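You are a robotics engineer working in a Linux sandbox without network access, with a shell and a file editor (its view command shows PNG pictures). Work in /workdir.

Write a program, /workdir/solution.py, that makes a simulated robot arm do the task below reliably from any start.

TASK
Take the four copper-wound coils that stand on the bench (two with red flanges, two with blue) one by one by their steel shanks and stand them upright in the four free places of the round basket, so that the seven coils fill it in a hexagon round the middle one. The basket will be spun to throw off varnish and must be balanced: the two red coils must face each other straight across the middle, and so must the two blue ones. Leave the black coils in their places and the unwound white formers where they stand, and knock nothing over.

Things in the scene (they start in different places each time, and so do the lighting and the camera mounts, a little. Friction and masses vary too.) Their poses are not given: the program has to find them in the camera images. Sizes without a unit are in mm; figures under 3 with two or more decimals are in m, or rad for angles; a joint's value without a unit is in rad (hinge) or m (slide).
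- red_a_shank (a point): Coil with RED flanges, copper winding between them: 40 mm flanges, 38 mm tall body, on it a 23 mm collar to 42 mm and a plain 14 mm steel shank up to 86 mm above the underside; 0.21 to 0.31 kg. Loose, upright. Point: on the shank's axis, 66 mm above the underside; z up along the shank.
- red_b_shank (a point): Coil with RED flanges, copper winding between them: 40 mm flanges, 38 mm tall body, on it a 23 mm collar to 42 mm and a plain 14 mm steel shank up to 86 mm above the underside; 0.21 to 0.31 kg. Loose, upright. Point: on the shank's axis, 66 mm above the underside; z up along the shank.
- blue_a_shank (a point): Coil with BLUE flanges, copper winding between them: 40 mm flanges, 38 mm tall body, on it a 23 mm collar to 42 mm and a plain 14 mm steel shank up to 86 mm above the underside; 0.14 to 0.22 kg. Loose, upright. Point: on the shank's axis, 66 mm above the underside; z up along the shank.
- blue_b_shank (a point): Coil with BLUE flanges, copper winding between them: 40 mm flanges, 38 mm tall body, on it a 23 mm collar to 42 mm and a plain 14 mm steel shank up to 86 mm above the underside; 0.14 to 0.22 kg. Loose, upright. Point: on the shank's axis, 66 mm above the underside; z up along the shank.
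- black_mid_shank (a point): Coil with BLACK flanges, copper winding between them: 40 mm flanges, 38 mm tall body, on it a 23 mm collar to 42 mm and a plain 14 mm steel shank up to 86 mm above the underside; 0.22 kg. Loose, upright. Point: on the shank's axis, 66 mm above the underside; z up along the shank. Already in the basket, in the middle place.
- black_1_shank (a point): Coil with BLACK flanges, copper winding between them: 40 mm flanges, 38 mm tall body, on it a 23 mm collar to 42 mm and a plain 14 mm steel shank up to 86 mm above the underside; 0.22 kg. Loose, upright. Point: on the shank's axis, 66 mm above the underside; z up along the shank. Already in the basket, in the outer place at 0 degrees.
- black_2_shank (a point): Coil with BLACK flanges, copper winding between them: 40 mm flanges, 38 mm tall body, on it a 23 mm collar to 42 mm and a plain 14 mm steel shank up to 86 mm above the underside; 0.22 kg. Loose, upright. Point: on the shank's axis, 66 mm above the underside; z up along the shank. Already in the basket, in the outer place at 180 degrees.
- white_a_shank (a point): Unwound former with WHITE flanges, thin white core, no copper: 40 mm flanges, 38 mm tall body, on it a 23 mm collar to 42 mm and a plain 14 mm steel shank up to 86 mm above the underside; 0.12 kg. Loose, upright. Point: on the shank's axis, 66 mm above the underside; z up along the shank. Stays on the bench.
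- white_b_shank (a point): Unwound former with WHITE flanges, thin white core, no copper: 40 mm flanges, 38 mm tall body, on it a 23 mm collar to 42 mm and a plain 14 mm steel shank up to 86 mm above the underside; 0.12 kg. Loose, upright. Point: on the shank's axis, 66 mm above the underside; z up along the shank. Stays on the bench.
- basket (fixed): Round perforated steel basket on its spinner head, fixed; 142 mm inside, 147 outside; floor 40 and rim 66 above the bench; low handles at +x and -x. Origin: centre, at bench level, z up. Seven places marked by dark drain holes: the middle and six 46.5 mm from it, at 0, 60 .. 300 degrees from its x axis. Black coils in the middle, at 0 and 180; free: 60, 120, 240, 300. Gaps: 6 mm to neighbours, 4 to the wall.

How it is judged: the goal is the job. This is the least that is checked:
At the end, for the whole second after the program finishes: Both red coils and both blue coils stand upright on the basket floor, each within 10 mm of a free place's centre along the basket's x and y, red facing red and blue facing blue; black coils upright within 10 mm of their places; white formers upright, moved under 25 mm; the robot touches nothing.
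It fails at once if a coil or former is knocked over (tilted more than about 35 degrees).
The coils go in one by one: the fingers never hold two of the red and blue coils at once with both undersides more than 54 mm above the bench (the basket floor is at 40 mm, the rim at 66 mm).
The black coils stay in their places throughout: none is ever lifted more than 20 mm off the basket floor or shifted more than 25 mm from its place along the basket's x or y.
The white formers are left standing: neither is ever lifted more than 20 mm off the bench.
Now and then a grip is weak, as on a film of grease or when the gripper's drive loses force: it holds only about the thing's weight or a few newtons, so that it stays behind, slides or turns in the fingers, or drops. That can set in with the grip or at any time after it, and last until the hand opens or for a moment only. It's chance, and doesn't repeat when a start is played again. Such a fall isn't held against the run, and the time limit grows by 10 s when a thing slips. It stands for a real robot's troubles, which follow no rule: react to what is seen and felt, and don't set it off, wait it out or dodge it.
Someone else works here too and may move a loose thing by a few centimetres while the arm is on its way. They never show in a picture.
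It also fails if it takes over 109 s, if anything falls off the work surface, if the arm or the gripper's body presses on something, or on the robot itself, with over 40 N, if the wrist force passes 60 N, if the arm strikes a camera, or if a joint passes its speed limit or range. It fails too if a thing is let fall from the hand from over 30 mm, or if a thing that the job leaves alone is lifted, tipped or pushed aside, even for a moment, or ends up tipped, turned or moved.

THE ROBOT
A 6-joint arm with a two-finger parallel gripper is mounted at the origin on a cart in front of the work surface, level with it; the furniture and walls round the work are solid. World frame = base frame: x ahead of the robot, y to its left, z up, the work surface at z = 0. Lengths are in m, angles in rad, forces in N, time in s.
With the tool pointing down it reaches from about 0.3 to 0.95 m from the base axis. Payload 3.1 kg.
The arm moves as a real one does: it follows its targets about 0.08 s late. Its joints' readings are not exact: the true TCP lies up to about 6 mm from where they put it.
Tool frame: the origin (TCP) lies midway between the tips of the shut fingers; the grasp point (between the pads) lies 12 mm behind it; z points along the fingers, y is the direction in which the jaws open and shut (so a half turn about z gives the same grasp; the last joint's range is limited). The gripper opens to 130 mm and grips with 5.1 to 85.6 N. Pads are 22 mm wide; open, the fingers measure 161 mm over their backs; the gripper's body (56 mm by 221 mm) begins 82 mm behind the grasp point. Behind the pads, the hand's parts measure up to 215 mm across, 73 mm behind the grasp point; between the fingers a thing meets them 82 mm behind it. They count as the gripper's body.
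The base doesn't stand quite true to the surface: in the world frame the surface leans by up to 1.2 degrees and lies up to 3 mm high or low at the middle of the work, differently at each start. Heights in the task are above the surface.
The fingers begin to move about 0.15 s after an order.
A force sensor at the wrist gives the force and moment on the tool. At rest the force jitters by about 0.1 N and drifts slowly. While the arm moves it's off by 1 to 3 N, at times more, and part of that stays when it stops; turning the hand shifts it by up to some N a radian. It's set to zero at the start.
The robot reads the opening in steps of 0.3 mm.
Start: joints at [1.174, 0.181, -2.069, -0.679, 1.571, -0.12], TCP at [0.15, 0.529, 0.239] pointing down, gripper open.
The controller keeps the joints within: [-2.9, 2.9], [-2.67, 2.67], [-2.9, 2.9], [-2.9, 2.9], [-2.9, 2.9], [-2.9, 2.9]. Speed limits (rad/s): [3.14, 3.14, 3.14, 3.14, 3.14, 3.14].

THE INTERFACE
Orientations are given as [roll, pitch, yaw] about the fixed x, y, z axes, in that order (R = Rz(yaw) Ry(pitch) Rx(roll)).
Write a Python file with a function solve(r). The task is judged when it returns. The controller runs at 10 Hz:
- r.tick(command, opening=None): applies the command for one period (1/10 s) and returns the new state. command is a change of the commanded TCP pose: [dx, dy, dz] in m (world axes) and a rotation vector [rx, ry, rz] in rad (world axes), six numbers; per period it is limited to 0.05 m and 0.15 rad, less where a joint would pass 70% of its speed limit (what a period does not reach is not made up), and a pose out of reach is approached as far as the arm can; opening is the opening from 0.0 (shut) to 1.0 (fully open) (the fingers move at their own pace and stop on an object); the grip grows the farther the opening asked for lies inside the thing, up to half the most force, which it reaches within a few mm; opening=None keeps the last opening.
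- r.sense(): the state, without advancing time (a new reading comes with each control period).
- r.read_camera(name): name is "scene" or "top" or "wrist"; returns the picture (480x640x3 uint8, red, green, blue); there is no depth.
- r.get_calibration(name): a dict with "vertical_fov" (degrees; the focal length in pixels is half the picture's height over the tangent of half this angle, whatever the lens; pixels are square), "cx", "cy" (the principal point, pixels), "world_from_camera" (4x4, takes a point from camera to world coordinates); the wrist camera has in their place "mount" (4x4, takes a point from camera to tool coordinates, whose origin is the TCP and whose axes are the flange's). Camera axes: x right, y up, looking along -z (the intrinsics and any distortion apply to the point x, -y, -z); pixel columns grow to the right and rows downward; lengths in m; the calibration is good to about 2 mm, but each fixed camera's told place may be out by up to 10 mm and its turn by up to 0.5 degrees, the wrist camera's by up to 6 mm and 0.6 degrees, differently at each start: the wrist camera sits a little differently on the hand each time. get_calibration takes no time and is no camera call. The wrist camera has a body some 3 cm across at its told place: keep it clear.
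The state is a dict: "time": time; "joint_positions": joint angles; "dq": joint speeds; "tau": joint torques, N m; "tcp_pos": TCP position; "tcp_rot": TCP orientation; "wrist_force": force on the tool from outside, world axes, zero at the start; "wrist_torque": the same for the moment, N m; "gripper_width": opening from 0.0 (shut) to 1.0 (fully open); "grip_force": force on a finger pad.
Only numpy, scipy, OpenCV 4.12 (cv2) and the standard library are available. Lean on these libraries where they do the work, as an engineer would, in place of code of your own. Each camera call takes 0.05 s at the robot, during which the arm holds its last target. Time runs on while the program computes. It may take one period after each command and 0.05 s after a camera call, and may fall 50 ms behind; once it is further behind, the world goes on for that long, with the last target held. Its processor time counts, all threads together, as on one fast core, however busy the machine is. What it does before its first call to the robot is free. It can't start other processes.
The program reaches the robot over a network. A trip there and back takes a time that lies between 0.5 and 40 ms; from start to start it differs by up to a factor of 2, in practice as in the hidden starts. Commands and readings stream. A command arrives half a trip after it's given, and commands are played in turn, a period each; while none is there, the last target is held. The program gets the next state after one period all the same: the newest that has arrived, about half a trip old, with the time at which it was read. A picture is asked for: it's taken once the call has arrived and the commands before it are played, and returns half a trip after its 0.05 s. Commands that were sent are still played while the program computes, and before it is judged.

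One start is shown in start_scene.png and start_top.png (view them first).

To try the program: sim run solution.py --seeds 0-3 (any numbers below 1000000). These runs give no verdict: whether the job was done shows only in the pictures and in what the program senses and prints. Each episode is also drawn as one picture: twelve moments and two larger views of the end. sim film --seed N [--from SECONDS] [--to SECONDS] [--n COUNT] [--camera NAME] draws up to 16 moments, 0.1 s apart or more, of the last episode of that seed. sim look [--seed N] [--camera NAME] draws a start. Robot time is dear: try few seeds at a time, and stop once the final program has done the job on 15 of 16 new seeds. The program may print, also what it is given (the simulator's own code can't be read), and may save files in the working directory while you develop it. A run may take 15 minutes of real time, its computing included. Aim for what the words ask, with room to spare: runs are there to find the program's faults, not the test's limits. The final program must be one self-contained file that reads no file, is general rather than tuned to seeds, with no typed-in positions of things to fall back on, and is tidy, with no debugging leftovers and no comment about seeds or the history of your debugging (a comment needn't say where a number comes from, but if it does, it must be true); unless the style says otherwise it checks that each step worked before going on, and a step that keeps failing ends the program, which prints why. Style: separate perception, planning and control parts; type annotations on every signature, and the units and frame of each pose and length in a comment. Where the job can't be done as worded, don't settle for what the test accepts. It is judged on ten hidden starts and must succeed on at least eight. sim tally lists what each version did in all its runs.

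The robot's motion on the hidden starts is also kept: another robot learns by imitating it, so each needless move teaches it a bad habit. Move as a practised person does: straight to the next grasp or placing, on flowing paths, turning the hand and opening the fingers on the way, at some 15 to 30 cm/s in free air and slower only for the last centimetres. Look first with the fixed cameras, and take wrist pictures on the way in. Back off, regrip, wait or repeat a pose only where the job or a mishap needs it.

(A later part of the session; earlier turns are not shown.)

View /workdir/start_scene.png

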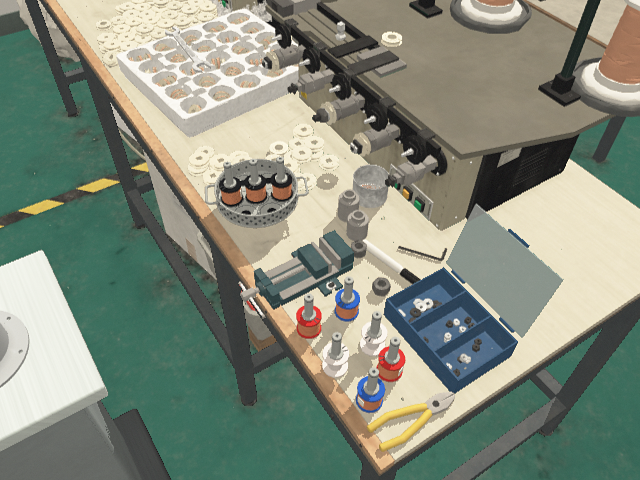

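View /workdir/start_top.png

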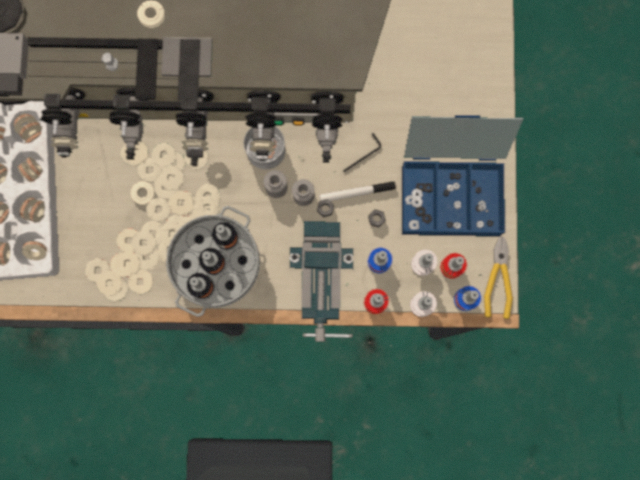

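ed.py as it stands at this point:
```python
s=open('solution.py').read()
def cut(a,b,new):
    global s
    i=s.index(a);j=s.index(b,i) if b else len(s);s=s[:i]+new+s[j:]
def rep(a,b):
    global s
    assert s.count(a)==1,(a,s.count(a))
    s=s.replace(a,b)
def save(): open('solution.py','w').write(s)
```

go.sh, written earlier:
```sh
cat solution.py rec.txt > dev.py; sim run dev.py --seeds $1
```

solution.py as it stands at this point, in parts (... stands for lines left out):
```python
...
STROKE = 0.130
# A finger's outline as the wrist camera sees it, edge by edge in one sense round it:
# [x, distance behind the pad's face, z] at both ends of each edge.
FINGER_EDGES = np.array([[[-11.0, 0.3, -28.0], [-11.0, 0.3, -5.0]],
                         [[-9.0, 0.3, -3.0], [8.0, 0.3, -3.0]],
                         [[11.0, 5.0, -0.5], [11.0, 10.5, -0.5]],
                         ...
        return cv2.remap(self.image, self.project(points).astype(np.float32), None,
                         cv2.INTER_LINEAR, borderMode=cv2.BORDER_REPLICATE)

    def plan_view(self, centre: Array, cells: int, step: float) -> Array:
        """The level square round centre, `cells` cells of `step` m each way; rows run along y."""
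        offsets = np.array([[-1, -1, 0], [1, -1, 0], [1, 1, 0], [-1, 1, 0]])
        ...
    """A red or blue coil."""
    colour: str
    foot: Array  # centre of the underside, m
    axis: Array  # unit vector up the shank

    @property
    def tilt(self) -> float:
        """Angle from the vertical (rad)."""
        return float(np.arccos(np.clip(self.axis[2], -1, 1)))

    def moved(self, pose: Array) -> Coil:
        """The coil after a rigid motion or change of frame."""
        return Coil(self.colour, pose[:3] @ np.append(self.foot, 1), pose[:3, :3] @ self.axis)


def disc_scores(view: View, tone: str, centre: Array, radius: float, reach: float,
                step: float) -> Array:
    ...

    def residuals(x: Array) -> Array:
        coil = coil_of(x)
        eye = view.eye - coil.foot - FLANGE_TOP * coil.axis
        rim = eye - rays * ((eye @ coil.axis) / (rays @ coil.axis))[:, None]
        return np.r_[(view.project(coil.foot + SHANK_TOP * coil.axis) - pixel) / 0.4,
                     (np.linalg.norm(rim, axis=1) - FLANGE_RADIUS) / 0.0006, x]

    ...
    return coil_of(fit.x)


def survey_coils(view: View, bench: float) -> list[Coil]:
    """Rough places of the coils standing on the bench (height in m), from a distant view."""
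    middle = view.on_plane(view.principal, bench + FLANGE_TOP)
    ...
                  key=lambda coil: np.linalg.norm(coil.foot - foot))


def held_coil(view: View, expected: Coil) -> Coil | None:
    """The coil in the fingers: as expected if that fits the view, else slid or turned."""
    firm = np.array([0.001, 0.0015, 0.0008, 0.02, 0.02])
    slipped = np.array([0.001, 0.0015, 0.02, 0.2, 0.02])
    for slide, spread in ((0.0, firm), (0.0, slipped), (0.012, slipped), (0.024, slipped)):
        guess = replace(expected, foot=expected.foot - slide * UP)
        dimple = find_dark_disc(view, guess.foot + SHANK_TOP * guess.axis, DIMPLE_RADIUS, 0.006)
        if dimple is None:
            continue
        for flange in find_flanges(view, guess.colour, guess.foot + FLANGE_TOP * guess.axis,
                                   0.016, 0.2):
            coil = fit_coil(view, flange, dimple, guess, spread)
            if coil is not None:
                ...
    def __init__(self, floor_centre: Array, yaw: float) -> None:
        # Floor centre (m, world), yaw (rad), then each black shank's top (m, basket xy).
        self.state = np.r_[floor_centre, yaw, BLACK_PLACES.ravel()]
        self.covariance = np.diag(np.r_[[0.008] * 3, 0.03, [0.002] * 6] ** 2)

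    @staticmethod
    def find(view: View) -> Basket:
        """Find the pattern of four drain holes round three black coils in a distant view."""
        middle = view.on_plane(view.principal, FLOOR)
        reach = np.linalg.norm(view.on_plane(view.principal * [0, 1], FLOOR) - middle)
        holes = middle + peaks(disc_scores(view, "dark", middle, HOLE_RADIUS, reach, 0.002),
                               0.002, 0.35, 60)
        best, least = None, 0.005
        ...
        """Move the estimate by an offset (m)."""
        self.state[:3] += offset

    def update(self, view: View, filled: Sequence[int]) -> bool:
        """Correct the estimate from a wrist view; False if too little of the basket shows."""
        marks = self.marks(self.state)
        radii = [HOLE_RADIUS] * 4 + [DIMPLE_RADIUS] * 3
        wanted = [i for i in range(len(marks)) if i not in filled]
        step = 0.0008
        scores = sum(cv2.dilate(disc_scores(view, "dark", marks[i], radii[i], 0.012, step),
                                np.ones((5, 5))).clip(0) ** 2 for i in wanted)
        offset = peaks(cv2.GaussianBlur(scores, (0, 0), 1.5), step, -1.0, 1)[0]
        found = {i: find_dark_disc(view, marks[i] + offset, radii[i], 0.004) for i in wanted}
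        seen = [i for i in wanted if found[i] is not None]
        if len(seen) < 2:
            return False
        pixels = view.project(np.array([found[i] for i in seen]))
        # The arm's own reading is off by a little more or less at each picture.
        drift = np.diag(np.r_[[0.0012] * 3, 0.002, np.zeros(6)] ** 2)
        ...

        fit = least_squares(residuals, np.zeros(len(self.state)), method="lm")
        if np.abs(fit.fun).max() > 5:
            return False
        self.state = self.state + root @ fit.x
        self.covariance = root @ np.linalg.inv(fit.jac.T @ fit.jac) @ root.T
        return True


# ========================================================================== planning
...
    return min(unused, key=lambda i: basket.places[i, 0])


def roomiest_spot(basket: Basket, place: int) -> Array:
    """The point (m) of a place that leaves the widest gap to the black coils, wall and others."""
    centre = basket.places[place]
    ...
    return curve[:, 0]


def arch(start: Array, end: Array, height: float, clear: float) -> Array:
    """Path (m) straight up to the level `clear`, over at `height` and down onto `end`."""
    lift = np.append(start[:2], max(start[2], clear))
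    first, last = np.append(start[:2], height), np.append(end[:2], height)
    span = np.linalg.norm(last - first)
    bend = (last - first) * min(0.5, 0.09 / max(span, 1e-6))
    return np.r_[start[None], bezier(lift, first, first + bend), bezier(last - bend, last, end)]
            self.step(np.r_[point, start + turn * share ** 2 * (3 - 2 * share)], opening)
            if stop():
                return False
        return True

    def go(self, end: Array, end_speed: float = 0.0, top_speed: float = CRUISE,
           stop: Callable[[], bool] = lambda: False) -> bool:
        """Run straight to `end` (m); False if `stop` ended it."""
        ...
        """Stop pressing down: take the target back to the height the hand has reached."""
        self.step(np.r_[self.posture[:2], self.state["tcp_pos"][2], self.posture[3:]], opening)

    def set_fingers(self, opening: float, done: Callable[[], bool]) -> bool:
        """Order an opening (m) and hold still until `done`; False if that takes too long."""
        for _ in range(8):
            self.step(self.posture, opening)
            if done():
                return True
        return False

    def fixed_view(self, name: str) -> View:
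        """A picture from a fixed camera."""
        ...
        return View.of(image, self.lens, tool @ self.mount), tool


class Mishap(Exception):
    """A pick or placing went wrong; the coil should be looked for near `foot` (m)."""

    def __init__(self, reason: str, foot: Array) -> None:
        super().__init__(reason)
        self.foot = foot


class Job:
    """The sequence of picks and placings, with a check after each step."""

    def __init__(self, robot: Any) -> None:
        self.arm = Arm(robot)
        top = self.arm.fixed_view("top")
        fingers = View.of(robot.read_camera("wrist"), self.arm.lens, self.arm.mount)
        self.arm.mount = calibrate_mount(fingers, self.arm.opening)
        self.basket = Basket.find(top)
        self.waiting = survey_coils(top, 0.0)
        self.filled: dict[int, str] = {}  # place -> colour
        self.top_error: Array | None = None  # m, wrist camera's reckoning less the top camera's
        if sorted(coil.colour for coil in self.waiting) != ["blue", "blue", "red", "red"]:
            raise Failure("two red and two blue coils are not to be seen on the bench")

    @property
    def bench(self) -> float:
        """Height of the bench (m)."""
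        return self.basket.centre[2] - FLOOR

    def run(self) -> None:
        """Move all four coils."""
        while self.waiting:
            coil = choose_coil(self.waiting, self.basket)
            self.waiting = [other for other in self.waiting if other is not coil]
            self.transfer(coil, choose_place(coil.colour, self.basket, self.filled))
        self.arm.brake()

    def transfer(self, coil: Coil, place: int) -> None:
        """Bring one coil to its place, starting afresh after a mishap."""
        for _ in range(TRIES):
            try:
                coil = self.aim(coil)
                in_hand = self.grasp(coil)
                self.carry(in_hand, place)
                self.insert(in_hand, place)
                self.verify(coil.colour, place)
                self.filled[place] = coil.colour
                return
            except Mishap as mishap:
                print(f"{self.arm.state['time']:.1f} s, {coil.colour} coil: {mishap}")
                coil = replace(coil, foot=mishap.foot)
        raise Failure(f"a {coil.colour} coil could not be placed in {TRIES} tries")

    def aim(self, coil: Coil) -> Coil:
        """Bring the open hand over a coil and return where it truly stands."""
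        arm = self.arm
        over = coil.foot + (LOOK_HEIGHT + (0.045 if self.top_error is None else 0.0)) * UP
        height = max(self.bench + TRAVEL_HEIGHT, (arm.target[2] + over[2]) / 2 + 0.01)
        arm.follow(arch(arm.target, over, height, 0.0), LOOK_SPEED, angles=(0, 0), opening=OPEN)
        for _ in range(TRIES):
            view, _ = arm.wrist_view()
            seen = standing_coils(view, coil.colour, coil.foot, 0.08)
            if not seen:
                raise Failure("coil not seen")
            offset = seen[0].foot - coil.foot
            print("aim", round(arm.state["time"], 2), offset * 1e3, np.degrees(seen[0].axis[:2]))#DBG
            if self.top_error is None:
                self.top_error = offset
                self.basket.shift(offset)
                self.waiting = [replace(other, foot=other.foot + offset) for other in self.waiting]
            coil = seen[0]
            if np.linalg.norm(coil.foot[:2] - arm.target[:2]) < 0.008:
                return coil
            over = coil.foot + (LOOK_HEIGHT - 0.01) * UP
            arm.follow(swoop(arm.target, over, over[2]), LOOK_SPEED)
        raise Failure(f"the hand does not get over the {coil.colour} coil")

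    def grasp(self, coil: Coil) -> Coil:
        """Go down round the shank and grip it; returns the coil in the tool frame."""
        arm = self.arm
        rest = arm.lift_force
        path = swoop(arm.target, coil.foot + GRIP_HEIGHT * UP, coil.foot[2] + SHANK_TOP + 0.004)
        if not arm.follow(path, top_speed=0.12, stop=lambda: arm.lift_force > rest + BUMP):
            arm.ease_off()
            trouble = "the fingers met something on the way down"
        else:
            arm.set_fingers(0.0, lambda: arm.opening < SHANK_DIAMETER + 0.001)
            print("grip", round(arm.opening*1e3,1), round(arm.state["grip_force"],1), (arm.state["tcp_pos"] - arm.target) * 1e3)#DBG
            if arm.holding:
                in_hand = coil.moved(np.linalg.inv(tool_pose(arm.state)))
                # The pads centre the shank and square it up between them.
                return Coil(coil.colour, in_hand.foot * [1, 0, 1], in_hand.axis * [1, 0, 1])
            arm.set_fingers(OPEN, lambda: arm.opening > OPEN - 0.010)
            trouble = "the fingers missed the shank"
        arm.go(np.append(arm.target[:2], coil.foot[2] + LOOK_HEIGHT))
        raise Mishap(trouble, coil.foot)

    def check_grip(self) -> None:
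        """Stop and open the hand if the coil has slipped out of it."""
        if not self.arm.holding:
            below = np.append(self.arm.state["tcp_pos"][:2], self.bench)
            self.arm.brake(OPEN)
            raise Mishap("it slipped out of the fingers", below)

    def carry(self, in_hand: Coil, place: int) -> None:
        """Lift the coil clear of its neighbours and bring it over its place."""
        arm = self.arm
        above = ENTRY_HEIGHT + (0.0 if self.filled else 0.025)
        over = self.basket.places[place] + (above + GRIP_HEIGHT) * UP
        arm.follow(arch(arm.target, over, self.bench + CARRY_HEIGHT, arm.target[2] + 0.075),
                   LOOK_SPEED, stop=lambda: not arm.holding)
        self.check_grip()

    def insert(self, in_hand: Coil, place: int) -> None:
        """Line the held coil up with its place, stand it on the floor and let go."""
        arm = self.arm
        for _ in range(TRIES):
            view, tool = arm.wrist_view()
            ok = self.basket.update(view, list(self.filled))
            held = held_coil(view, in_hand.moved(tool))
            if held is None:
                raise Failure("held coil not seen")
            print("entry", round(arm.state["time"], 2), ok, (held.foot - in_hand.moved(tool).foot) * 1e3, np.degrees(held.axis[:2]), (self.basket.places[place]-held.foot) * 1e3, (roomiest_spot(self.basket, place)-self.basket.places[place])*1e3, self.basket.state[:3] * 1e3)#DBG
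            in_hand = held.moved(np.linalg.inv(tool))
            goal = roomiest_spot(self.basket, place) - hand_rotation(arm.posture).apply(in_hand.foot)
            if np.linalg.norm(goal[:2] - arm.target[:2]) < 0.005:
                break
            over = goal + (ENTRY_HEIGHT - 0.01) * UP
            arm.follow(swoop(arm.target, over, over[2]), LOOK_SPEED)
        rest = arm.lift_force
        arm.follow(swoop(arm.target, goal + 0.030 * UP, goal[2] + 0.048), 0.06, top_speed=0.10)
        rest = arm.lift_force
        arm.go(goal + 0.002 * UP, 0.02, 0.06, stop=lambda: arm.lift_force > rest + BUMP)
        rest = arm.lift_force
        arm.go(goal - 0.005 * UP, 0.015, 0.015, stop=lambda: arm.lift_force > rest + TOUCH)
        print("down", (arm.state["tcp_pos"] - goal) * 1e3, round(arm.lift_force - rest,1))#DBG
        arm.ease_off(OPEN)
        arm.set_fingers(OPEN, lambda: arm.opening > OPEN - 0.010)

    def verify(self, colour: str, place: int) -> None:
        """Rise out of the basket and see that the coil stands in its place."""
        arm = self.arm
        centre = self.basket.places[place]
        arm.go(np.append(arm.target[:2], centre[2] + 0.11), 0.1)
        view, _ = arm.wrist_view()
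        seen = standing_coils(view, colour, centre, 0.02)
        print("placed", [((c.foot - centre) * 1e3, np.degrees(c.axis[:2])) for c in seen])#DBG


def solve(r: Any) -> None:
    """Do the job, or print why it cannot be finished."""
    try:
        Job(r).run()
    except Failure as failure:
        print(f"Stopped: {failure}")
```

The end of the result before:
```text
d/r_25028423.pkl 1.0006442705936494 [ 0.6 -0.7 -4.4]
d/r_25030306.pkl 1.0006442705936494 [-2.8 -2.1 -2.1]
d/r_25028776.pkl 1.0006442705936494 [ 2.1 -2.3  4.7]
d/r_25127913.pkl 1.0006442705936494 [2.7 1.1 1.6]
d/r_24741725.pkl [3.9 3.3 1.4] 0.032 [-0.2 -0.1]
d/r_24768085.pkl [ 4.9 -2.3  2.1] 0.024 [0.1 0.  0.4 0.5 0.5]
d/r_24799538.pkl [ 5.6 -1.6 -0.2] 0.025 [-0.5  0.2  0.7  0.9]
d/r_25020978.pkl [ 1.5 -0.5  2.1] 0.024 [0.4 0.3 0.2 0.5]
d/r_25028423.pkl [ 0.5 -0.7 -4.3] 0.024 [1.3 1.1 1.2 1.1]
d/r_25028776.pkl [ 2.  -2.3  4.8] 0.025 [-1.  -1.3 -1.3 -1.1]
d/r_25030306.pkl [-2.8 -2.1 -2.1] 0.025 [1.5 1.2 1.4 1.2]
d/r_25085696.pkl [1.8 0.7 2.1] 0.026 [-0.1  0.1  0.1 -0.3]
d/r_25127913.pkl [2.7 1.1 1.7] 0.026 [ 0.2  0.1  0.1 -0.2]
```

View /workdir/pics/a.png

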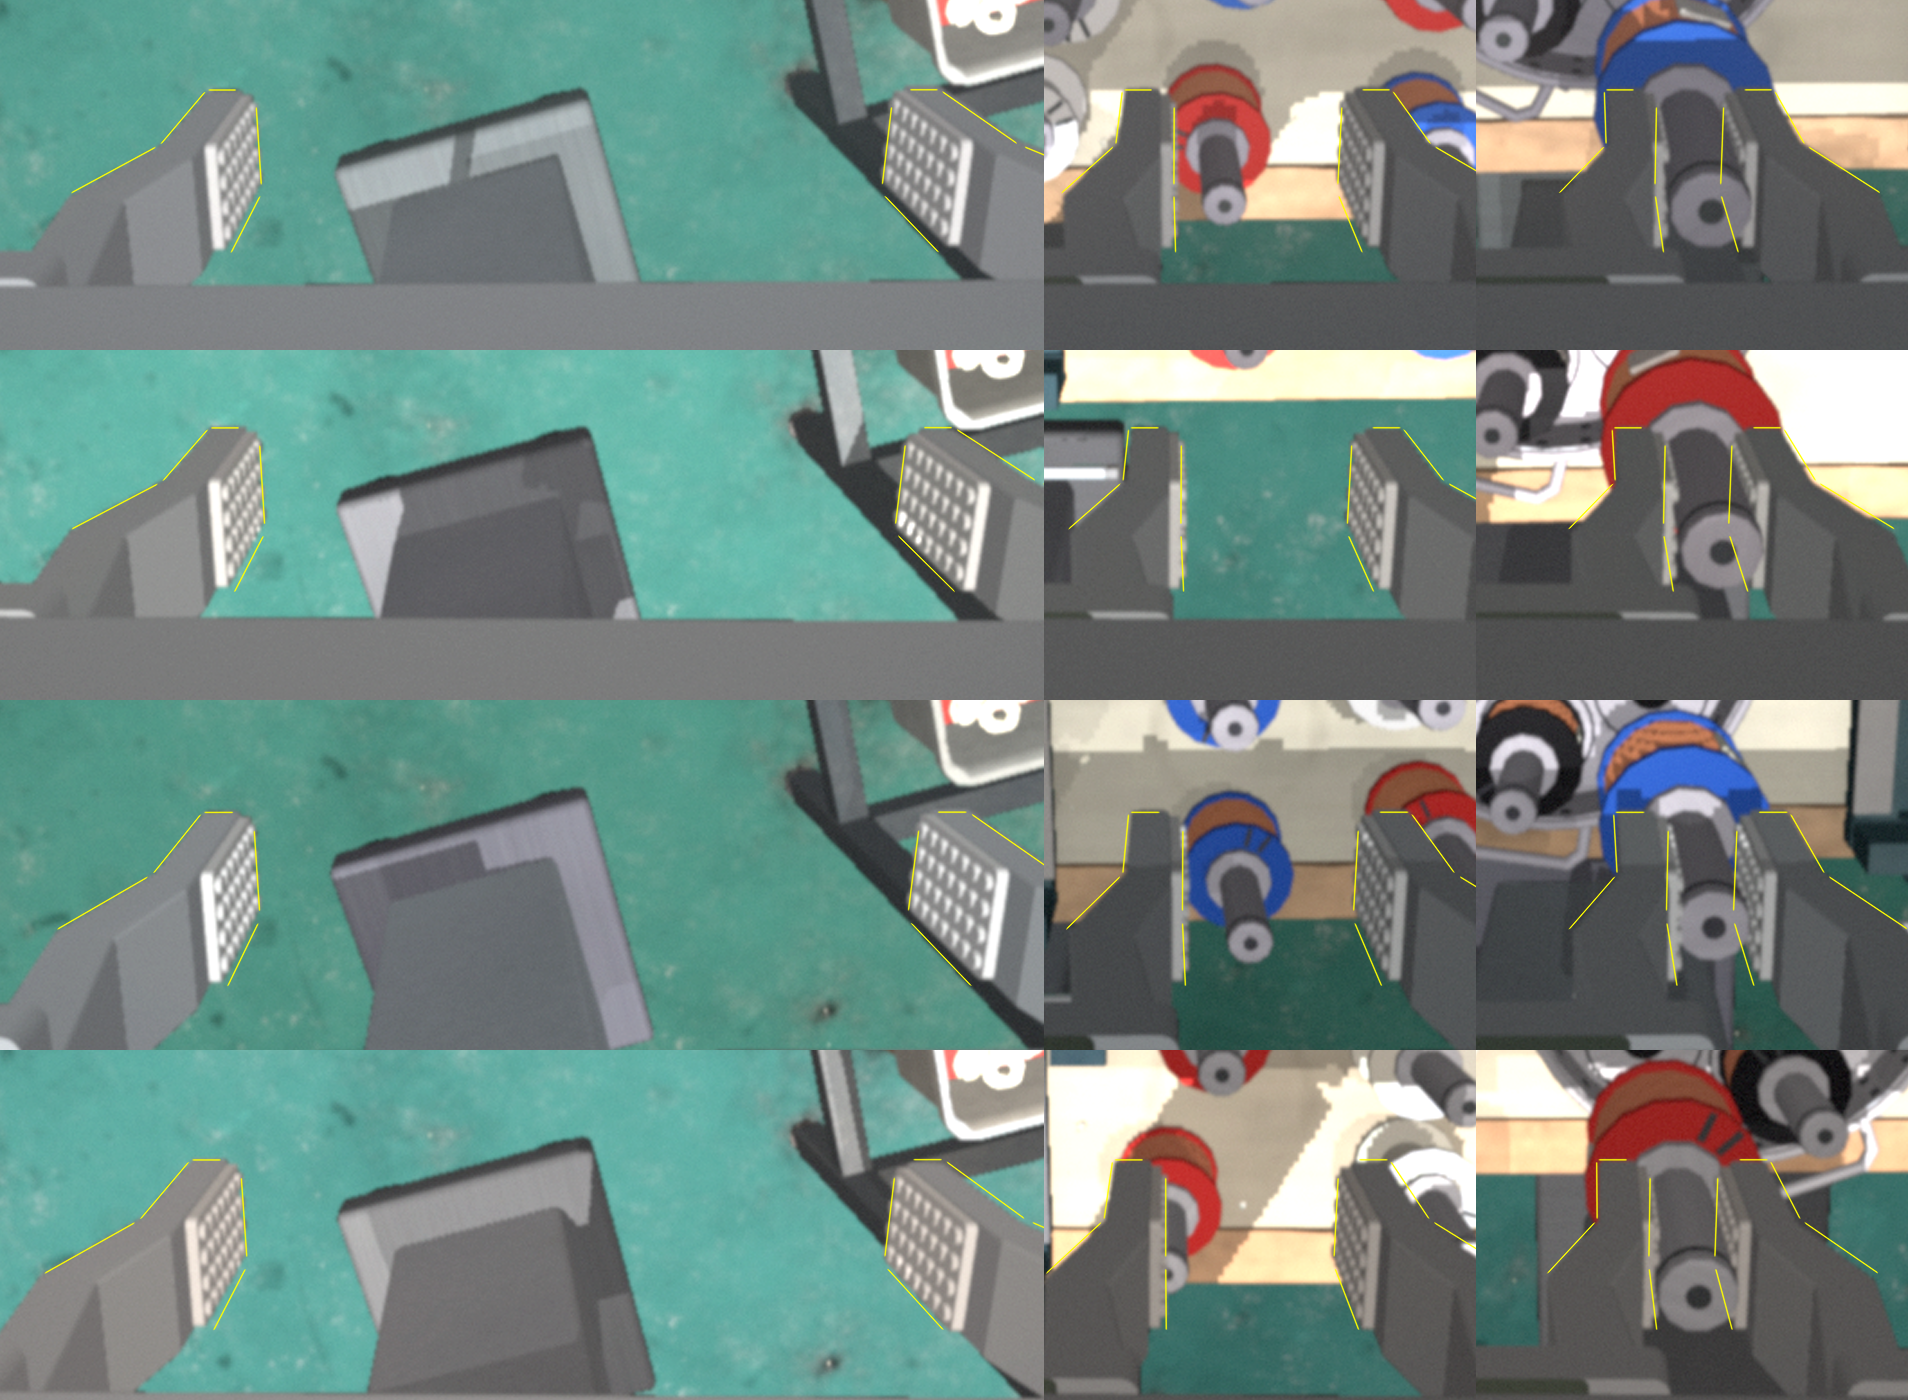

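```bash
cd /workdir; python3 - <<'E'
from ed import *
rep("[[[-11.0, 0.3, -28.0], [-11.0, 0.3, -5.0]]","[[[-10.0, 0.3, -27.0], [-10.0, 0.3, -5.0]]")
rep('''    axis: Array  # unit vector up the shank

    @property
    def tilt(self) -> float:
        """Angle from the vertical (rad)."""
        return float(np.arccos(np.clip(self.axis[2], -1, 1)))
''','''    axis: Array  # unit vector up the shank
    rough: bool = False  # only its flange was seen, and it is taken to be upright

    @property
    def tilt(self) -> float:
        """Angle from the vertical (rad)."""
        return float(np.arccos(np.clip(self.axis[2], -1, 1)))

    def along(self, height: float) -> Array:
        """The point (m) on its axis `height` m from the underside."""
        return self.foot + height * self.axis
''')
rep("eye = view.eye - coil.foot - FLANGE_TOP * coil.axis","eye = view.eye - coil.along(FLANGE_TOP)")
rep("view.project(coil.foot + SHANK_TOP * coil.axis)","view.project(coil.along(SHANK_TOP))")
rep("find_dark_disc(view, guess.foot + SHANK_TOP * guess.axis,","find_dark_disc(view, guess.along(SHANK_TOP),")
rep('''guess.foot + FLANGE_TOP * guess.axis,
                                   0.016, 0.2)''','guess.along(FLANGE_TOP), 0.016, 0.2)')
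cut("def survey_coils","def held_coil",'''def survey_coils(view: View, foot: Array, reach: float) -> list[Coil]:
    """Coils standing at the level of `foot` and within `reach` of it (m), from a distant view."""
    return [Coil(colour, flange.centre - FLANGE_TOP * UP, UP, rough=True) for colour in COLOURS
            for flange in find_flanges(view, colour, foot + FLANGE_TOP * UP, reach, 0.55)]


def standing_coils(view: View, colour: str, foot: Array, reach: float) -> list[Coil]:
    """Coils of one colour within `reach` of `foot` (m), nearest first, from a close view."""
    coils = []
    for flange in find_flanges(view, colour, foot + FLANGE_TOP * UP, reach, 0.35):
        centre = view.eye + (flange.centre - view.eye) * FLANGE_RADIUS / flange.radius
        guess = Coil(colour, centre - FLANGE_TOP * UP, UP)
        coil = None
        for sway, lean in ((0.005, 0.03), (0.015, 0.15)):
            dimple = find_dark_disc(view, guess.along(SHANK_TOP), DIMPLE_RADIUS, sway)
            if dimple is not None:
                coil = fit_coil(view, flange, dimple, guess, np.r_[[0.02] * 3, lean, lean])
            if coil is not None:
                break
        coils.append(coil or Coil(colour, flange.centre - FLANGE_TOP * UP, UP, rough=True))
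    return sorted(coils, key=lambda coil: np.linalg.norm(coil.foot - foot))


''')
rep('''    def plan_view(''','''    def field(self, height: float) -> tuple[Array, float]:
        """Middle and half width (m) of what the picture shows at the given height."""
        middle = self.on_plane(self.principal, height)
        return middle, float(np.linalg.norm(self.on_plane(self.principal * [0, 1], height) - middle))

    def plan_view(''')
rep('''        middle = view.on_plane(view.principal, FLOOR)
        reach = np.linalg.norm(view.on_plane(view.principal * [0, 1], FLOOR) - middle)
''','''        middle, reach = view.field(FLOOR)
''')
rep('''[0.002] * 6] ** 2)
''','''[0.002] * 6] ** 2)
        self.seen_close = False
''')
rep('''    def update(self, view: View, filled: Sequence[int]) -> bool:
        """Correct the estimate from a wrist view; False if too little of the basket shows."""''','''    def contains(self, point: Array, margin: float = 0.0) -> bool:
        """Whether a point is over the basket or within `margin` of it (m)."""
        return bool(np.linalg.norm(point[:2] - self.centre[:2]) < WALL_RADIUS + margin)

    def update(self, view: View, filled: Sequence[int]) -> None:
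        """Correct the estimate from a wrist view, if enough of the basket shows in it."""''')
rep('''        step = 0.0008
        scores = sum(cv2.dilate(disc_scores(view, "dark", marks[i], radii[i], 0.012, step),''','''        step = 0.0008
        reach, needed = (0.005, 2) if self.seen_close else (0.026, 3)
        scores = sum(cv2.dilate(disc_scores(view, "dark", marks[i], radii[i], reach, step),''')
rep('''        if len(seen) < 2:
            return False''','''        if len(seen) < needed:
            return''')
rep('''> 5:
            return False''','''> 5:
            return''')
rep('''root.T
        return True''','''root.T
        self.seen_close = True''')
rep("[[0.008] * 3, 0.03","[[0.01] * 3, 0.03")
cut("def roomiest_spot","    gaps =",'''def roomiest_spot(basket: Basket, place: int, upright: Array) -> Array:
    """The point (m) of a place that leaves the widest gaps; `upright` is a standing coil's axis."""
    centre = basket.places[place]
    spots = centre + np.concatenate([r * unit_circle(16) for r in (0.0, 0.0005, 0.001, 0.0015)])
    feet = basket.marks(basket.state)
    feet[4:] -= SHANK_TOP * upright
    others = np.delete(feet, place, axis=0)
''')
rep('''def arch(start: Array, end: Array, height: float, clear: float) -> Array:
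    """Path (m) straight up to the level `clear`, over at `height` and down onto `end`."""
    lift = np.append(start[:2], max(start[2], clear))
    first, last = np.append(start[:2], height), np.append(end[:2], height)
''','''def arch(start: Array, end: Array, height: float, rise: float = 0.0) -> Array:
    """Path (m) straight up by `rise`, over at the level `height` and down onto `end`."""
    lift = np.append(start[:2], min(start[2] + rise, max(height, start[2])))
    first, last = np.append(start[:2], height), np.append(end[:2], height)
''')
rep("TRIES = 4\n","FIRM_GRIP = 15.0  # N on a pad\nIN_PLACE = 0.006  # m from a place's centre\nTRIES = 4\n")
rep('''    def set_fingers(self, opening: float, done: Callable[[], bool]) -> bool:
        """Order an opening (m) and hold still until `done`; False if that takes too long."""
        for _ in range(8):
            self.step(self.posture, opening)
            if done():
                return True
        return False
''','''    def grip(self) -> bool:
        """Shut the fingers; whether they hold a shank firmly."""
        for _ in range(6):
            self.step(self.posture, 0.0)
            if self.holding and self.state["grip_force"] > FIRM_GRIP:
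                return True
        return False

    def release(self) -> None:
        """Open the fingers, holding still until they are clear of a shank."""
        for _ in range(15):
            self.step(self.posture, OPEN)
            if self.opening > OPEN - 0.010:
                return
        raise Failure("the fingers do not open")

    def lower(self, path: Array, end_speed: float, top_speed: float, force: float,
              loaded: bool) -> bool:
        """Descend a path (m); False if `force` (N) pushed back or a `loaded` hand lost its coil."""
        limit = self.lift_force + force
        return self.follow(path, end_speed, top_speed,
                           stop=lambda: self.lift_force > limit or (loaded and not self.holding))
''')
cut("    def go(self","    def brake",'''    def rise(self, height: float, end_speed: float = 0.0) -> None:
        """Go straight up to a level (m), unless already above it."""
        if height > self.target[2]:
            self.follow(np.array([self.target, np.append(self.target[:2], height)]), end_speed)

''')
cut("class Mishap","def solve",'''class Mishap(Exception):
    """A pick or placing went wrong and left the coil somewhere under the open hand."""


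class Job:
    """The sequence of picks and placings, with a check after each step."""

    def __init__(self, robot: Any) -> None:
        self.arm = Arm(robot)
        top = self.arm.fixed_view("top")
        fingers = View.of(robot.read_camera("wrist"), self.arm.lens, self.arm.mount)
        self.arm.mount = calibrate_mount(fingers, self.arm.opening)
        self.basket = Basket.find(top)
        self.top_centre = self.basket.centre.copy()  # m, the basket as the top camera puts it
        middle, reach = top.field(FLANGE_TOP)
        self.waiting = survey_coils(top, middle - FLANGE_TOP * UP, reach)
        self.filled: dict[int, str] = {}  # place -> colour
        self.upright = UP  # axis of a standing coil: the bench is not quite level
        self.yaw = 0.0  # rad, of the hand when it picks
        if sorted(coil.colour for coil in self.waiting) != ["blue", "blue", "red", "red"]:
            raise Failure("two red and two blue coils are not to be seen on the bench")

    @property
    def bench(self) -> float:
        """Height of the bench (m)."""
        return self.basket.centre[2] - FLOOR

    def run(self) -> None:
        """Move all four coils; one that is no longer to be found standing is left to the last."""
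        lost = []
        while self.waiting:
            coil = choose_coil(self.waiting, self.basket)
            self.waiting = [other for other in self.waiting if other is not coil]
            if not self.transfer(coil, choose_place(coil.colour, self.basket, self.filled)):
                lost.append(coil.colour)
        self.arm.brake()
        if lost:
            raise Failure(f"fallen over or out of sight: {' and '.join(lost)} coil")

    def transfer(self, coil: Coil, place: int) -> bool:
        """Bring one coil to its place, starting afresh after a mishap; False if it is lost."""
        colour, near = coil.colour, coil.foot
        self.yaw = 0.0
        self.approach(coil)
        for _ in range(TRIES):
            found = self.aim(colour, near)
            if found is None:
                if self.basket.contains(near, 0.04):
                    raise Failure(f"a {colour} coil fell at the basket and is not standing")
                return False
            try:
                if not self.stands_in(found, place):
                    in_hand = self.grasp(found)
                    self.carry(place)
                    self.insert(in_hand, place)
                    self.verify(colour, place)
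                self.filled[place] = colour
                return True
            except Mishap as mishap:
                print(f"{self.arm.state['time']:.1f} s, {colour} coil: {mishap}")
                near = np.append(self.arm.target[:2], self.bench)
                near[2] += FLOOR if self.basket.contains(near) else 0.0
                self.arm.rise(near[2] + LOOK_HEIGHT)
        raise Failure(f"a {colour} coil could not be placed in {TRIES} tries")

    def stands_in(self, coil: Coil, place: int) -> bool:
        """Whether a coil stands upright on the floor in the given place."""
        error = coil.foot - self.basket.places[place]
        return bool(np.linalg.norm(error[:2]) < IN_PLACE and abs(error[2]) < 0.012
                    and coil.tilt < 0.09)

    def unaccounted(self, coils: Sequence[Coil]) -> list[Coil]:
        """Those of the coils that are neither already placed nor waiting their turn."""
        known = [(colour, self.basket.places[place]) for place, colour in self.filled.items()]
        known += [(other.colour, other.foot) for other in self.waiting]
        return [coil for coil in coils
                if not any(colour == coil.colour and np.linalg.norm((coil.foot - foot)[:2]) < 0.02
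                           for colour, foot in known)]

    def survey(self, foot: Array, reach: float) -> list[Coil]:
        """Coils that the top camera shows outside the basket within `reach` of `foot` (m)."""
        error = self.basket.centre - self.top_centre
        seen = survey_coils(self.arm.fixed_view("top"), np.append((foot - error)[:2], 0.0), reach)
        coils = [replace(coil, foot=coil.foot + error) for coil in seen]
        return [coil for coil in coils if not self.basket.contains(coil.foot)]

    def recheck_waiting(self) -> None:
        """Note where the waiting coils stand now, in case someone has moved one."""
        if self.waiting:
            feet = np.array([coil.foot for coil in self.waiting])
            seen = self.survey(feet.mean(axis=0), np.ptp(feet, axis=0).max() + 0.06)
            if sorted(c.colour for c in seen) == sorted(c.colour for c in self.waiting):
                self.waiting = seen

    def anchor(self, view: View, coil: Coil) -> None:
        """Take the top camera's error out of its findings, by the coils a wrist view shows too."""
        offsets = [min((seen.foot - other.foot for other in [coil, *self.waiting]
                        if other.colour == colour), key=np.linalg.norm)
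                   for colour in COLOURS for seen in standing_coils(view, colour, coil.foot, 0.1)
                   if not seen.rough]
        if len(offsets) > 1:
            offset = np.median(offsets, axis=0)
            self.basket.shift(offset)
            self.waiting = [replace(other, foot=other.foot + offset) for other in self.waiting]

    def approach(self, coil: Coil) -> None:
        """Bring the open hand over a coil, still sinking gently when it gets there."""
        arm = self.arm
        over = coil.along(SHANK_GRIP) + (LOOK_HEIGHT - SHANK_GRIP) * UP
        if np.linalg.norm((over - arm.target)[:2]) < 0.04 and arm.posture[3] == self.yaw:
            over[2] -= 0.012
            path = swoop(arm.target, over, over[2])
        else:
            over[2] += 0.0 if self.basket.seen_close else 0.025
            path = arch(arm.target, over, max(self.bench + TRAVEL_HEIGHT, over[2] + 0.02,
                                              (arm.target[2] + over[2]) / 2))
        arm.follow(path, LOOK_SPEED, angles=(self.yaw, 0.0), opening=OPEN)

    def sight(self, colour: str, near: Array) -> Coil | None:
        """Find the coil near a point (m): from here, from farther off, then with the top camera."""
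        arm = self.arm
        for back_off in (None, np.array([-0.04, 0.0, 0.20])):
            if back_off is not None:
                vantage = near + back_off
                arm.follow(arch(arm.target, vantage, vantage[2]), angles=(0.0, 0.0))
            view, _ = arm.wrist_view()
            if len(self.waiting) == 3 and np.array_equal(self.basket.centre, self.top_centre):
                self.anchor(view, Coil(colour, near, UP))
            seen = self.unaccounted(standing_coils(view, colour, near, 0.1))
            if seen:
                return seen[0]
        aside = self.basket.centre + [-0.08, 0.14, CARRY_HEIGHT - FLOOR]
        arm.follow(arch(arm.target, aside, aside[2]))
        seen = [coil for coil in self.unaccounted(self.survey(near, 0.3)) if coil.colour == colour]
        return min(seen, key=lambda coil: np.linalg.norm(coil.foot - near), default=None)

    def aim(self, colour: str, near: Array) -> Coil | None:
        """Line the hand up over the coil near a point (m); returns the coil, or None if lost."""
        arm = self.arm
        for _ in range(TRIES):
            coil = self.sight(colour, near)
            if coil is None:
                return None
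            print("aim", round(arm.state["time"], 2), coil.rough, (coil.foot - near) * 1e3, np.degrees(coil.axis[:2]))#DBG
            offset = coil.along(SHANK_GRIP) - arm.target
            if not coil.rough and np.linalg.norm(offset[:2]) < 0.008 and offset[2] > -0.1 \\
                    and np.array_equal(arm.posture[3:], [self.yaw, 0.0]):
                return coil
            near = coil.foot
            self.approach(coil)
        raise Failure(f"the shank of a {colour} coil cannot be made out")

    def grasp(self, coil: Coil) -> Coil:
        """Go down round the shank and grip it; returns the coil in the tool frame."""
        arm = self.arm
        tip = coil.along(SHANK_GRIP) - (SHANK_GRIP - GRIP_HEIGHT) * UP
        path = swoop(arm.target, tip, coil.foot[2] + SHANK_TOP + 0.004)
        if not arm.lower(path, 0.0, 0.14, BUMP, loaded=False):
            arm.ease_off()
            self.yaw = np.pi / 2 - self.yaw
            raise Mishap("the fingers met something on the way down")
        if not arm.grip():
            arm.release()
            if not arm.grip():
                arm.release()
                raise Mishap("the fingers got no firm hold")
        print("grip", round(arm.opening*1e3,1), round(arm.state["grip_force"],1), (arm.state["tcp_pos"] - arm.target) * 1e3)#DBG
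        if coil.tilt < 0.05:
            self.upright = coil.axis
        in_hand = coil.moved(np.linalg.inv(tool_pose(arm.state)))
        # The pads centre the shank and square it up between them.
        axis = in_hand.axis * [1, 0, 1] / np.linalg.norm(in_hand.axis[::2])
        return Coil(coil.colour, in_hand.along(SHANK_GRIP) * [1, 0, 1] - SHANK_GRIP * axis, axis)

    def check_grip(self) -> None:
        """Stop and open the hand if the coil has slipped out of it."""
        if not self.arm.holding:
            self.arm.brake(OPEN)
            raise Mishap("it slipped out of the fingers")

    def carry(self, place: int) -> None:
        """Lift the coil clear of its neighbours and bring it over its place."""
        arm = self.arm
        above = ENTRY_HEIGHT + (0.0 if self.basket.seen_close else 0.028)
        over = self.basket.places[place] + (above + GRIP_HEIGHT) * UP
        arm.follow(arch(arm.target, over, self.bench + CARRY_HEIGHT, 0.075), LOOK_SPEED,
                   angles=(0.0, 0.0), stop=lambda: not arm.holding)
        self.check_grip()

    def line_up(self, in_hand: Coil, place: int) -> Array:
        """Hold the coil upright over its place; returns the TCP (m) at which it will stand there."""
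        arm = self.arm
        for _ in range(TRIES):
            view, tool = arm.wrist_view()
            self.check_grip()
            old=self.basket.state.copy()#DBG
            self.basket.update(view, list(self.filled))
            held = held_coil(view, in_hand.moved(tool))
            if held is None or not self.basket.seen_close:
                print("entry blind", held)#DBG
                arm.follow(np.array([arm.target, arm.target + 0.012 * UP]))
                continue
            print("entry", round(arm.state["time"], 2), (self.basket.state-old)[:3]*1e3, (held.foot - in_hand.moved(tool).foot) * 1e3, np.degrees(held.axis[:2]), (self.basket.places[place]-held.foot) * 1e3, (roomiest_spot(self.basket, place, self.upright)-self.basket.places[place])*1e3)#DBG
            lean = held.axis[0] - self.upright[0]
            turned = abs(lean) > 0.05
            posture = arm.posture - [0, 0, 0, 0, lean if turned else 0.0]
            hang = hand_rotation(posture).apply(held.moved(np.linalg.inv(tool)).foot)
            goal = roomiest_spot(self.basket, place, self.upright) - hang
            if not turned and np.linalg.norm((goal - arm.target)[:2]) < 0.006:
                return goal
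            over = goal + (ENTRY_HEIGHT - 0.01) * UP
            arm.follow(swoop(arm.target, over, goal[2] + SHANK_TOP if not turned else over[2]),
                       LOOK_SPEED, angles=posture[3:])
        raise Failure(f"the {in_hand.colour} coil cannot be lined up with its place")

    def insert(self, in_hand: Coil, place: int) -> None:
        """Stand the held coil on the floor of its place and let go."""
        arm = self.arm
        for _ in range(TRIES):
            goal = self.line_up(in_hand, place)
            among_flanges, just_above = goal + 0.035 * UP, goal + 0.002 * UP
            if arm.lower(swoop(arm.target, among_flanges, goal[2] + 0.048), 0.07, 0.12, BUMP, True) \\
                    and arm.lower(np.array([among_flanges, just_above]), 0.02, 0.07, BUMP, True):
                arm.lower(np.array([just_above, goal - 0.006 * UP]), 0.015, 0.015, TOUCH, True)
            print("down", (arm.state["tcp_pos"] - goal) * 1e3, round(arm.lift_force,1))#DBG
            # The rim and the neighbours' flanges would have stopped the coil higher than this.
            if not arm.holding or arm.state["tcp_pos"][2] < goal[2] + 0.018:
                arm.ease_off(OPEN)
                self.recheck_waiting()
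                arm.release()
                return
            print(f"{arm.state['time']:.1f} s, {in_hand.colour} coil: stopped short of the floor")
            arm.ease_off()
            arm.rise(goal[2] + ENTRY_HEIGHT + 0.01)
        raise Failure(f"the {in_hand.colour} coil does not go into its place")

    def verify(self, colour: str, place: int) -> None:
        """Rise out of the basket and see on the way that the coil stands in its place."""
        centre = self.basket.places[place]
        self.arm.rise(centre[2] + 0.11, 0.1)
        view, _ = self.arm.wrist_view()
        self.basket.update(view, [*self.filled, place])
        print("placed", [(c.rough,(c.foot - self.basket.places[place]) * 1e3, np.degrees(c.axis[:2])) for c in standing_coils(view, colour, centre, 0.02)])#DBG
        if not any(self.stands_in(coil, place)
                   for coil in standing_coils(view, colour, centre, 0.02)):
            raise Mishap("it is not standing in its place")


''')
save()
E
sh go.sh 3,10,11,12
```

```text
seed 3: ran (31.85 s, 0.13 s of it while the program computed)
  peaks (forces smoothed over 0.04 s; joint_speed as a share of its limit): {'wrist_N': 10.09, 'joint_speed': 0.29}; upsets: ['red_a was moved 25 mm at 3.4 s']
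  printed:
    aim 3.89 False [ 1.9  5.2 -0.6] [-1.7 -0.5]
    grip 13.5 18.1 [ 0.6  0.5 -0.3]
    entry 6.88 [3.8 4.6 1.1] [1.5 0.9 0. ] [-2.7 -0.6] [  -0.2    6.8 -104.1] [0.4 0.4 0. ]
    down [ 0.8  0.2 -1.3] 5.3
    placed [(False, array([0.5, 0.2, 0.8]), array([-1.9, -0.4]))]
    aim 10.68 False [-2.   0.4 -3.9] [-1.8 -0.6]
    grip 13.5 17.6 [0.9 0.  0.2]
    entry 13.57 [-1.7 -0.9  0.1] [ 1.1  1.2 -0. ] [-2.4 -0.8] [ -3.   -0.2 -76.8] [0. 0. 0.]
    down [ 4.3  1.  69.2] 0.9
    13.7 s, blue coil: stopped short of the floor
    entry 14.06 [-0.1  0.2 -0.7] [ 1.   1.1 -0.1] [-2.4 -0.6] [ -1.4   0.8 -76.9] [0. 0. 0.]
    down [ 0.  -0.6 -0.2] 3.3
    placed [(False, array([ 0.7, -0.7,  1.1]), array([-2.1, -0.8]))]
    aim 17.55 False [-0.9  0.5 -3.3] [-2.3 -0.7]
    grip 13.5 17.3 [1.  0.1 0.1]
    entry 20.54 [ 0.5 -0.1  1.1] [0.5 0.9 0.3] [-2.8 -0.7] [ -1.2   0.8 -76.6] [0. 0. 0.]
    down [ 0.2 -0.4 -3.3] 1.2
    placed [(False, array([ 1.1, -0.9,  0.1]), array([-1.9, -0.5]))]
    aim 24.23 False [-1.4 -0.1 -4.9] [-2.2 -0.6]
    grip 13.5 17.1 [1.1 0.2 0.1]
    entry 27.62 [ 1.  -0.1  0.6] [0.5 0.6 0.2] [-2.7 -0.4] [ -0.3   1.2 -76.3] [ 0.4 -0.4  0. ]
    down [ 1.3  0.1 69.2] 1.7
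    27.7 s, red coil: stopped short of the floor
    entry 28.12 [-0.1  0.4 -0.2] [0.5 0.6 0.2] [-2.9 -0.5] [ -0.6   0.7 -76.6] [ 0.4 -0.4  0. ]
    down [ 1.1 -0.6 -0.8] 7.3
    placed [(False, array([ 1.7, -0.7,  1. ]), array([-1.9, -0.6]))]
    d/r_25448882.pkl
seed 10: ran (31.77 s, 0.15 s of it while the program computed)
  peaks (forces smoothed over 0.04 s; joint_speed as a share of its limit): {'wrist_N': 8.51, 'joint_speed': 0.32}
  printed:
    aim 3.81 False [ 2.  -7.2  3.5] [ 0.1 -0.7]
    aim 4.2 False [ 0.7 -0.9  0.9] [-0.  -0.6]
    grip 13.5 17.5 [ 0.3 -0.5 -0.2]
    entry 6.69 [-0.4 -0.2  1.3] [ 0.8  0.9 -0.2] [-0.5 -0.8] [   0.    -0.2 -103. ] [0. 0. 0.]
    down [-0.  -0.9 -0.4] 0.9
    placed [(False, array([ 0.5, -1.2,  0.4]), array([-0. , -0.6]))]
    aim 10.18 False [-0.2 -0.7 -1.8] [ 0.1 -0.5]
    grip 13.5 16.8 [ 0.2 -0.9  0.2]
    entry 13.38 [ 1.  -1.  -0.5] [ 0.9  0.8 -0.1] [-0.5 -0.7] [  1.1  -3.5 -77.3] [-0.2  0.5  0. ]
    down [ 1.2 -1.2 -0.9] 5.4
    placed [(False, array([ 1.5, -0.6,  0.1]), array([-0.1, -0.4]))]
    aim 17.27 False [-2.5 -0.6 -5.2] [-0.  -0.6]
    grip 13.5 17.3 [ 0.4 -0.5 -0.1]
    entry 20.76 [0.3 0.6 0.1] [0.3 0.4 0.1] [-0.4 -0.7] [  0.9  -1.3 -77.5] [0.9 0.4 0. ]
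    down [ 1.  -0.6 -2.6] 3.4
    placed [(False, array([ 2. ,  0.1, -0.7]), array([-0.1, -0.6]))]
    aim 24.84 False [-3.  -0.7 -4.6] [ 0.  -0.6]
    grip 13.5 16.8 [ 0.4 -0.5  0.1]
    entry 28.04 [-1.2 -0.7  0.9] [0.8 0.7 0.3] [-0.9 -0.9] [ -1.2  -3.1 -75.8] [ 0.4 -0.4  0. ]
    down [ 0.2 -1.2 -3.2] -0.0
    placed [(False, array([ 1.4, -1.5, -1. ]), array([ 0.1, -0.6]))]
    d/r_25449249.pkl
seed 11: ran (33.49 s, 0.08 s of it while the program computed)
  peaks (forces smoothed over 0.04 s; joint_speed as a share of its limit): {'wrist_N': 15.58, 'joint_speed': 0.58}
  printed:
    aim 3.73 False [13.8 -5.7 -3.1] [-1.  1.]
    aim 4.12 False [0.6 0.  1.1] [-1.2  1. ]
    4.3 s, red coil: the fingers met something on the way down
    aim 4.62 False [ 1.5 -1.   0.5] [-1.1  1. ]
    aim 6.52 False [ 1.2  0.7 -1.2] [-1.1  0.2]
    grip 13.5 16.0 [ 0.1 -0.5 -0.4]
    entry 9.61 [1.5 0.8 1.2] [1.  0.  0.4] [-0.4 -0.3] [  1.1  -2.4 -97.9] [0.2 0.5 0. ]
    down [ 0.7  1.2 -3.1] 2.1
    placed [(False, array([ 3.3, -0.5, -0.2]), array([-1.1,  0.9]))]
    aim 13.29 False [-0.9 -2.3 -1.3] [-1.4  1.1]
    grip 13.5 16.8 [0.8 0.1 0.1]
    entry 16.18 [ 0.9 -1.   0. ] [-0.  -0.1  0.5] [-1.7 -0.3] [  0.8  -2.3 -77.8] [0.5 0.2 0. ]
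    down [ 1.1  0.8 -3.7] 5.9
    placed [(False, array([ 3.1, -0.2, -0.5]), array([-1.2,  0.9]))]
    aim 20.07 False [-2.6 -1.5 -0.4] [-1.1  1. ]
    grip 13.5 16.8 [ 0.7 -0.2  0.2]
    entry 22.97 [-0.6 -0.3 -2.6] [0.7 0.1 0.1] [-1.6 -0. ] [ -1.6  -1.2 -80.1] [0.7 0.7 0. ]
    down [ 0.8 -0.5  3.1] 8.5
    placed [(False, array([ 3.1, -1.4,  3.2]), array([-1.,  1.]))]
    aim 26.36 False [-1.6 -1.5  3. ] [-1.   1.1]
    grip 13.5 16.7 [ 0.2 -0.5 -0. ]
    entry 29.85 [ 1.5 -0.2  0.2] [ 0.6  0.1 -0. ] [-1.5 -0.2] [  0.4  -1.4 -77.2] [-0.7  0.7  0. ]
    down [ 0.4  1.2 -1.6] 3.7
    placed [(False, array([ 0.4,  0.5, -0.6]), array([-1.2,  0.8]))]
    d/r_25478471.pkl
seed 12: ran (33.11 s, 0.14 s of it while the program computed)
  peaks (forces smoothed over 0.04 s; joint_speed as a share of its limit): {'wrist_N': 9.86, 'joint_speed': 0.27}
  printed:
    aim 3.88 False [  2.3 -11.6   4.4] [-1.6  0.3]
    aim 4.28 False [-0.  -0.9 -0.5] [-1.7  0.5]
    grip 13.2 43.0 [ 0.4 -0.1 -0.3]
    entry 6.96 [-0.6  1.2 -2.1] [0.9 0.4 0.3] [-2.4 -1.1] [  -3.4    0.8 -107.5] [0. 0. 0.]
    down [ 0.9  1.3 -2.8] 6.6
    placed [(False, array([ 1.1,  0.1, -1.2]), array([-1.6,  0.4]))]
    aim 10.92 False [ 0.5 -2.1  2.4] [-1.8  0.4]
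    grip 13.2 43.0 [ 0.6 -0.2  0. ]
    entry 14.21 [ 0.2 -1.1  0.2] [0.4 0.2 0.2] [-2.  -0.8] [ -1.2  -2.9 -76.6] [0. 0. 0.]
    down [-0.1  0.6 -0.8] 4.5
    placed [(False, array([ 0.6, -0.1,  0.3]), array([-1.7,  0.3]))]
    aim 18.07 False [-0.8 -1.6  1.3] [-1.7  0.4]
    grip 13.2 43.0 [ 0.4 -0.4 -0. ]
    entry 21.55 [0.4 0.2 0.2] [ 0.4 -0.1  0.4] [-2.  -0.8] [ -0.8  -1.  -77.7] [ 0.  -0.5  0. ]
    down [ 2.2  0.7 69.6] 0.9
    21.6 s, red coil: stopped short of the floor
    entry 22.04 [-0.1  0.4 -0.5] [ 0.4 -0.   0.4] [-2.1 -0.5] [ -0.9   1.5 -77.4] [ 0.  -0.5  0. ]
    down [ 0.7  0.3 -2.8] 4.8
    placed [(False, array([ 0.9, -0.5, -2.1]), array([-1.5,  0.3]))]
    aim 26.3 False [-1.2 -2.9  1.1] [-1.7  0.5]
    grip 13.2 42.9 [ 0.7 -0.2  0.1]
    entry 29.49 [-1.4 -0.5 -0.1] [ 0.4 -0.2  0.2] [-1.8 -0.5] [ -2.   -1.  -76.5] [-0.5 -0.2  0. ]
    down [ 1.1 -0.  -1.2] 5.5
    placed [(False, array([ 1.4, -0.9,  0.7]), array([-1.4,  0.4]))]
    d/r_25450566.pkl
seed 3 drawn, picture: /workdir/pics/film_19_3.png
seed 10 drawn, picture: /workdir/pics/film_19_10.png
seed 11 drawn, picture: /workdir/pics/film_19_11.png
seed 12 drawn, picture: /workdir/pics/film_19_12.png
4 run
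```

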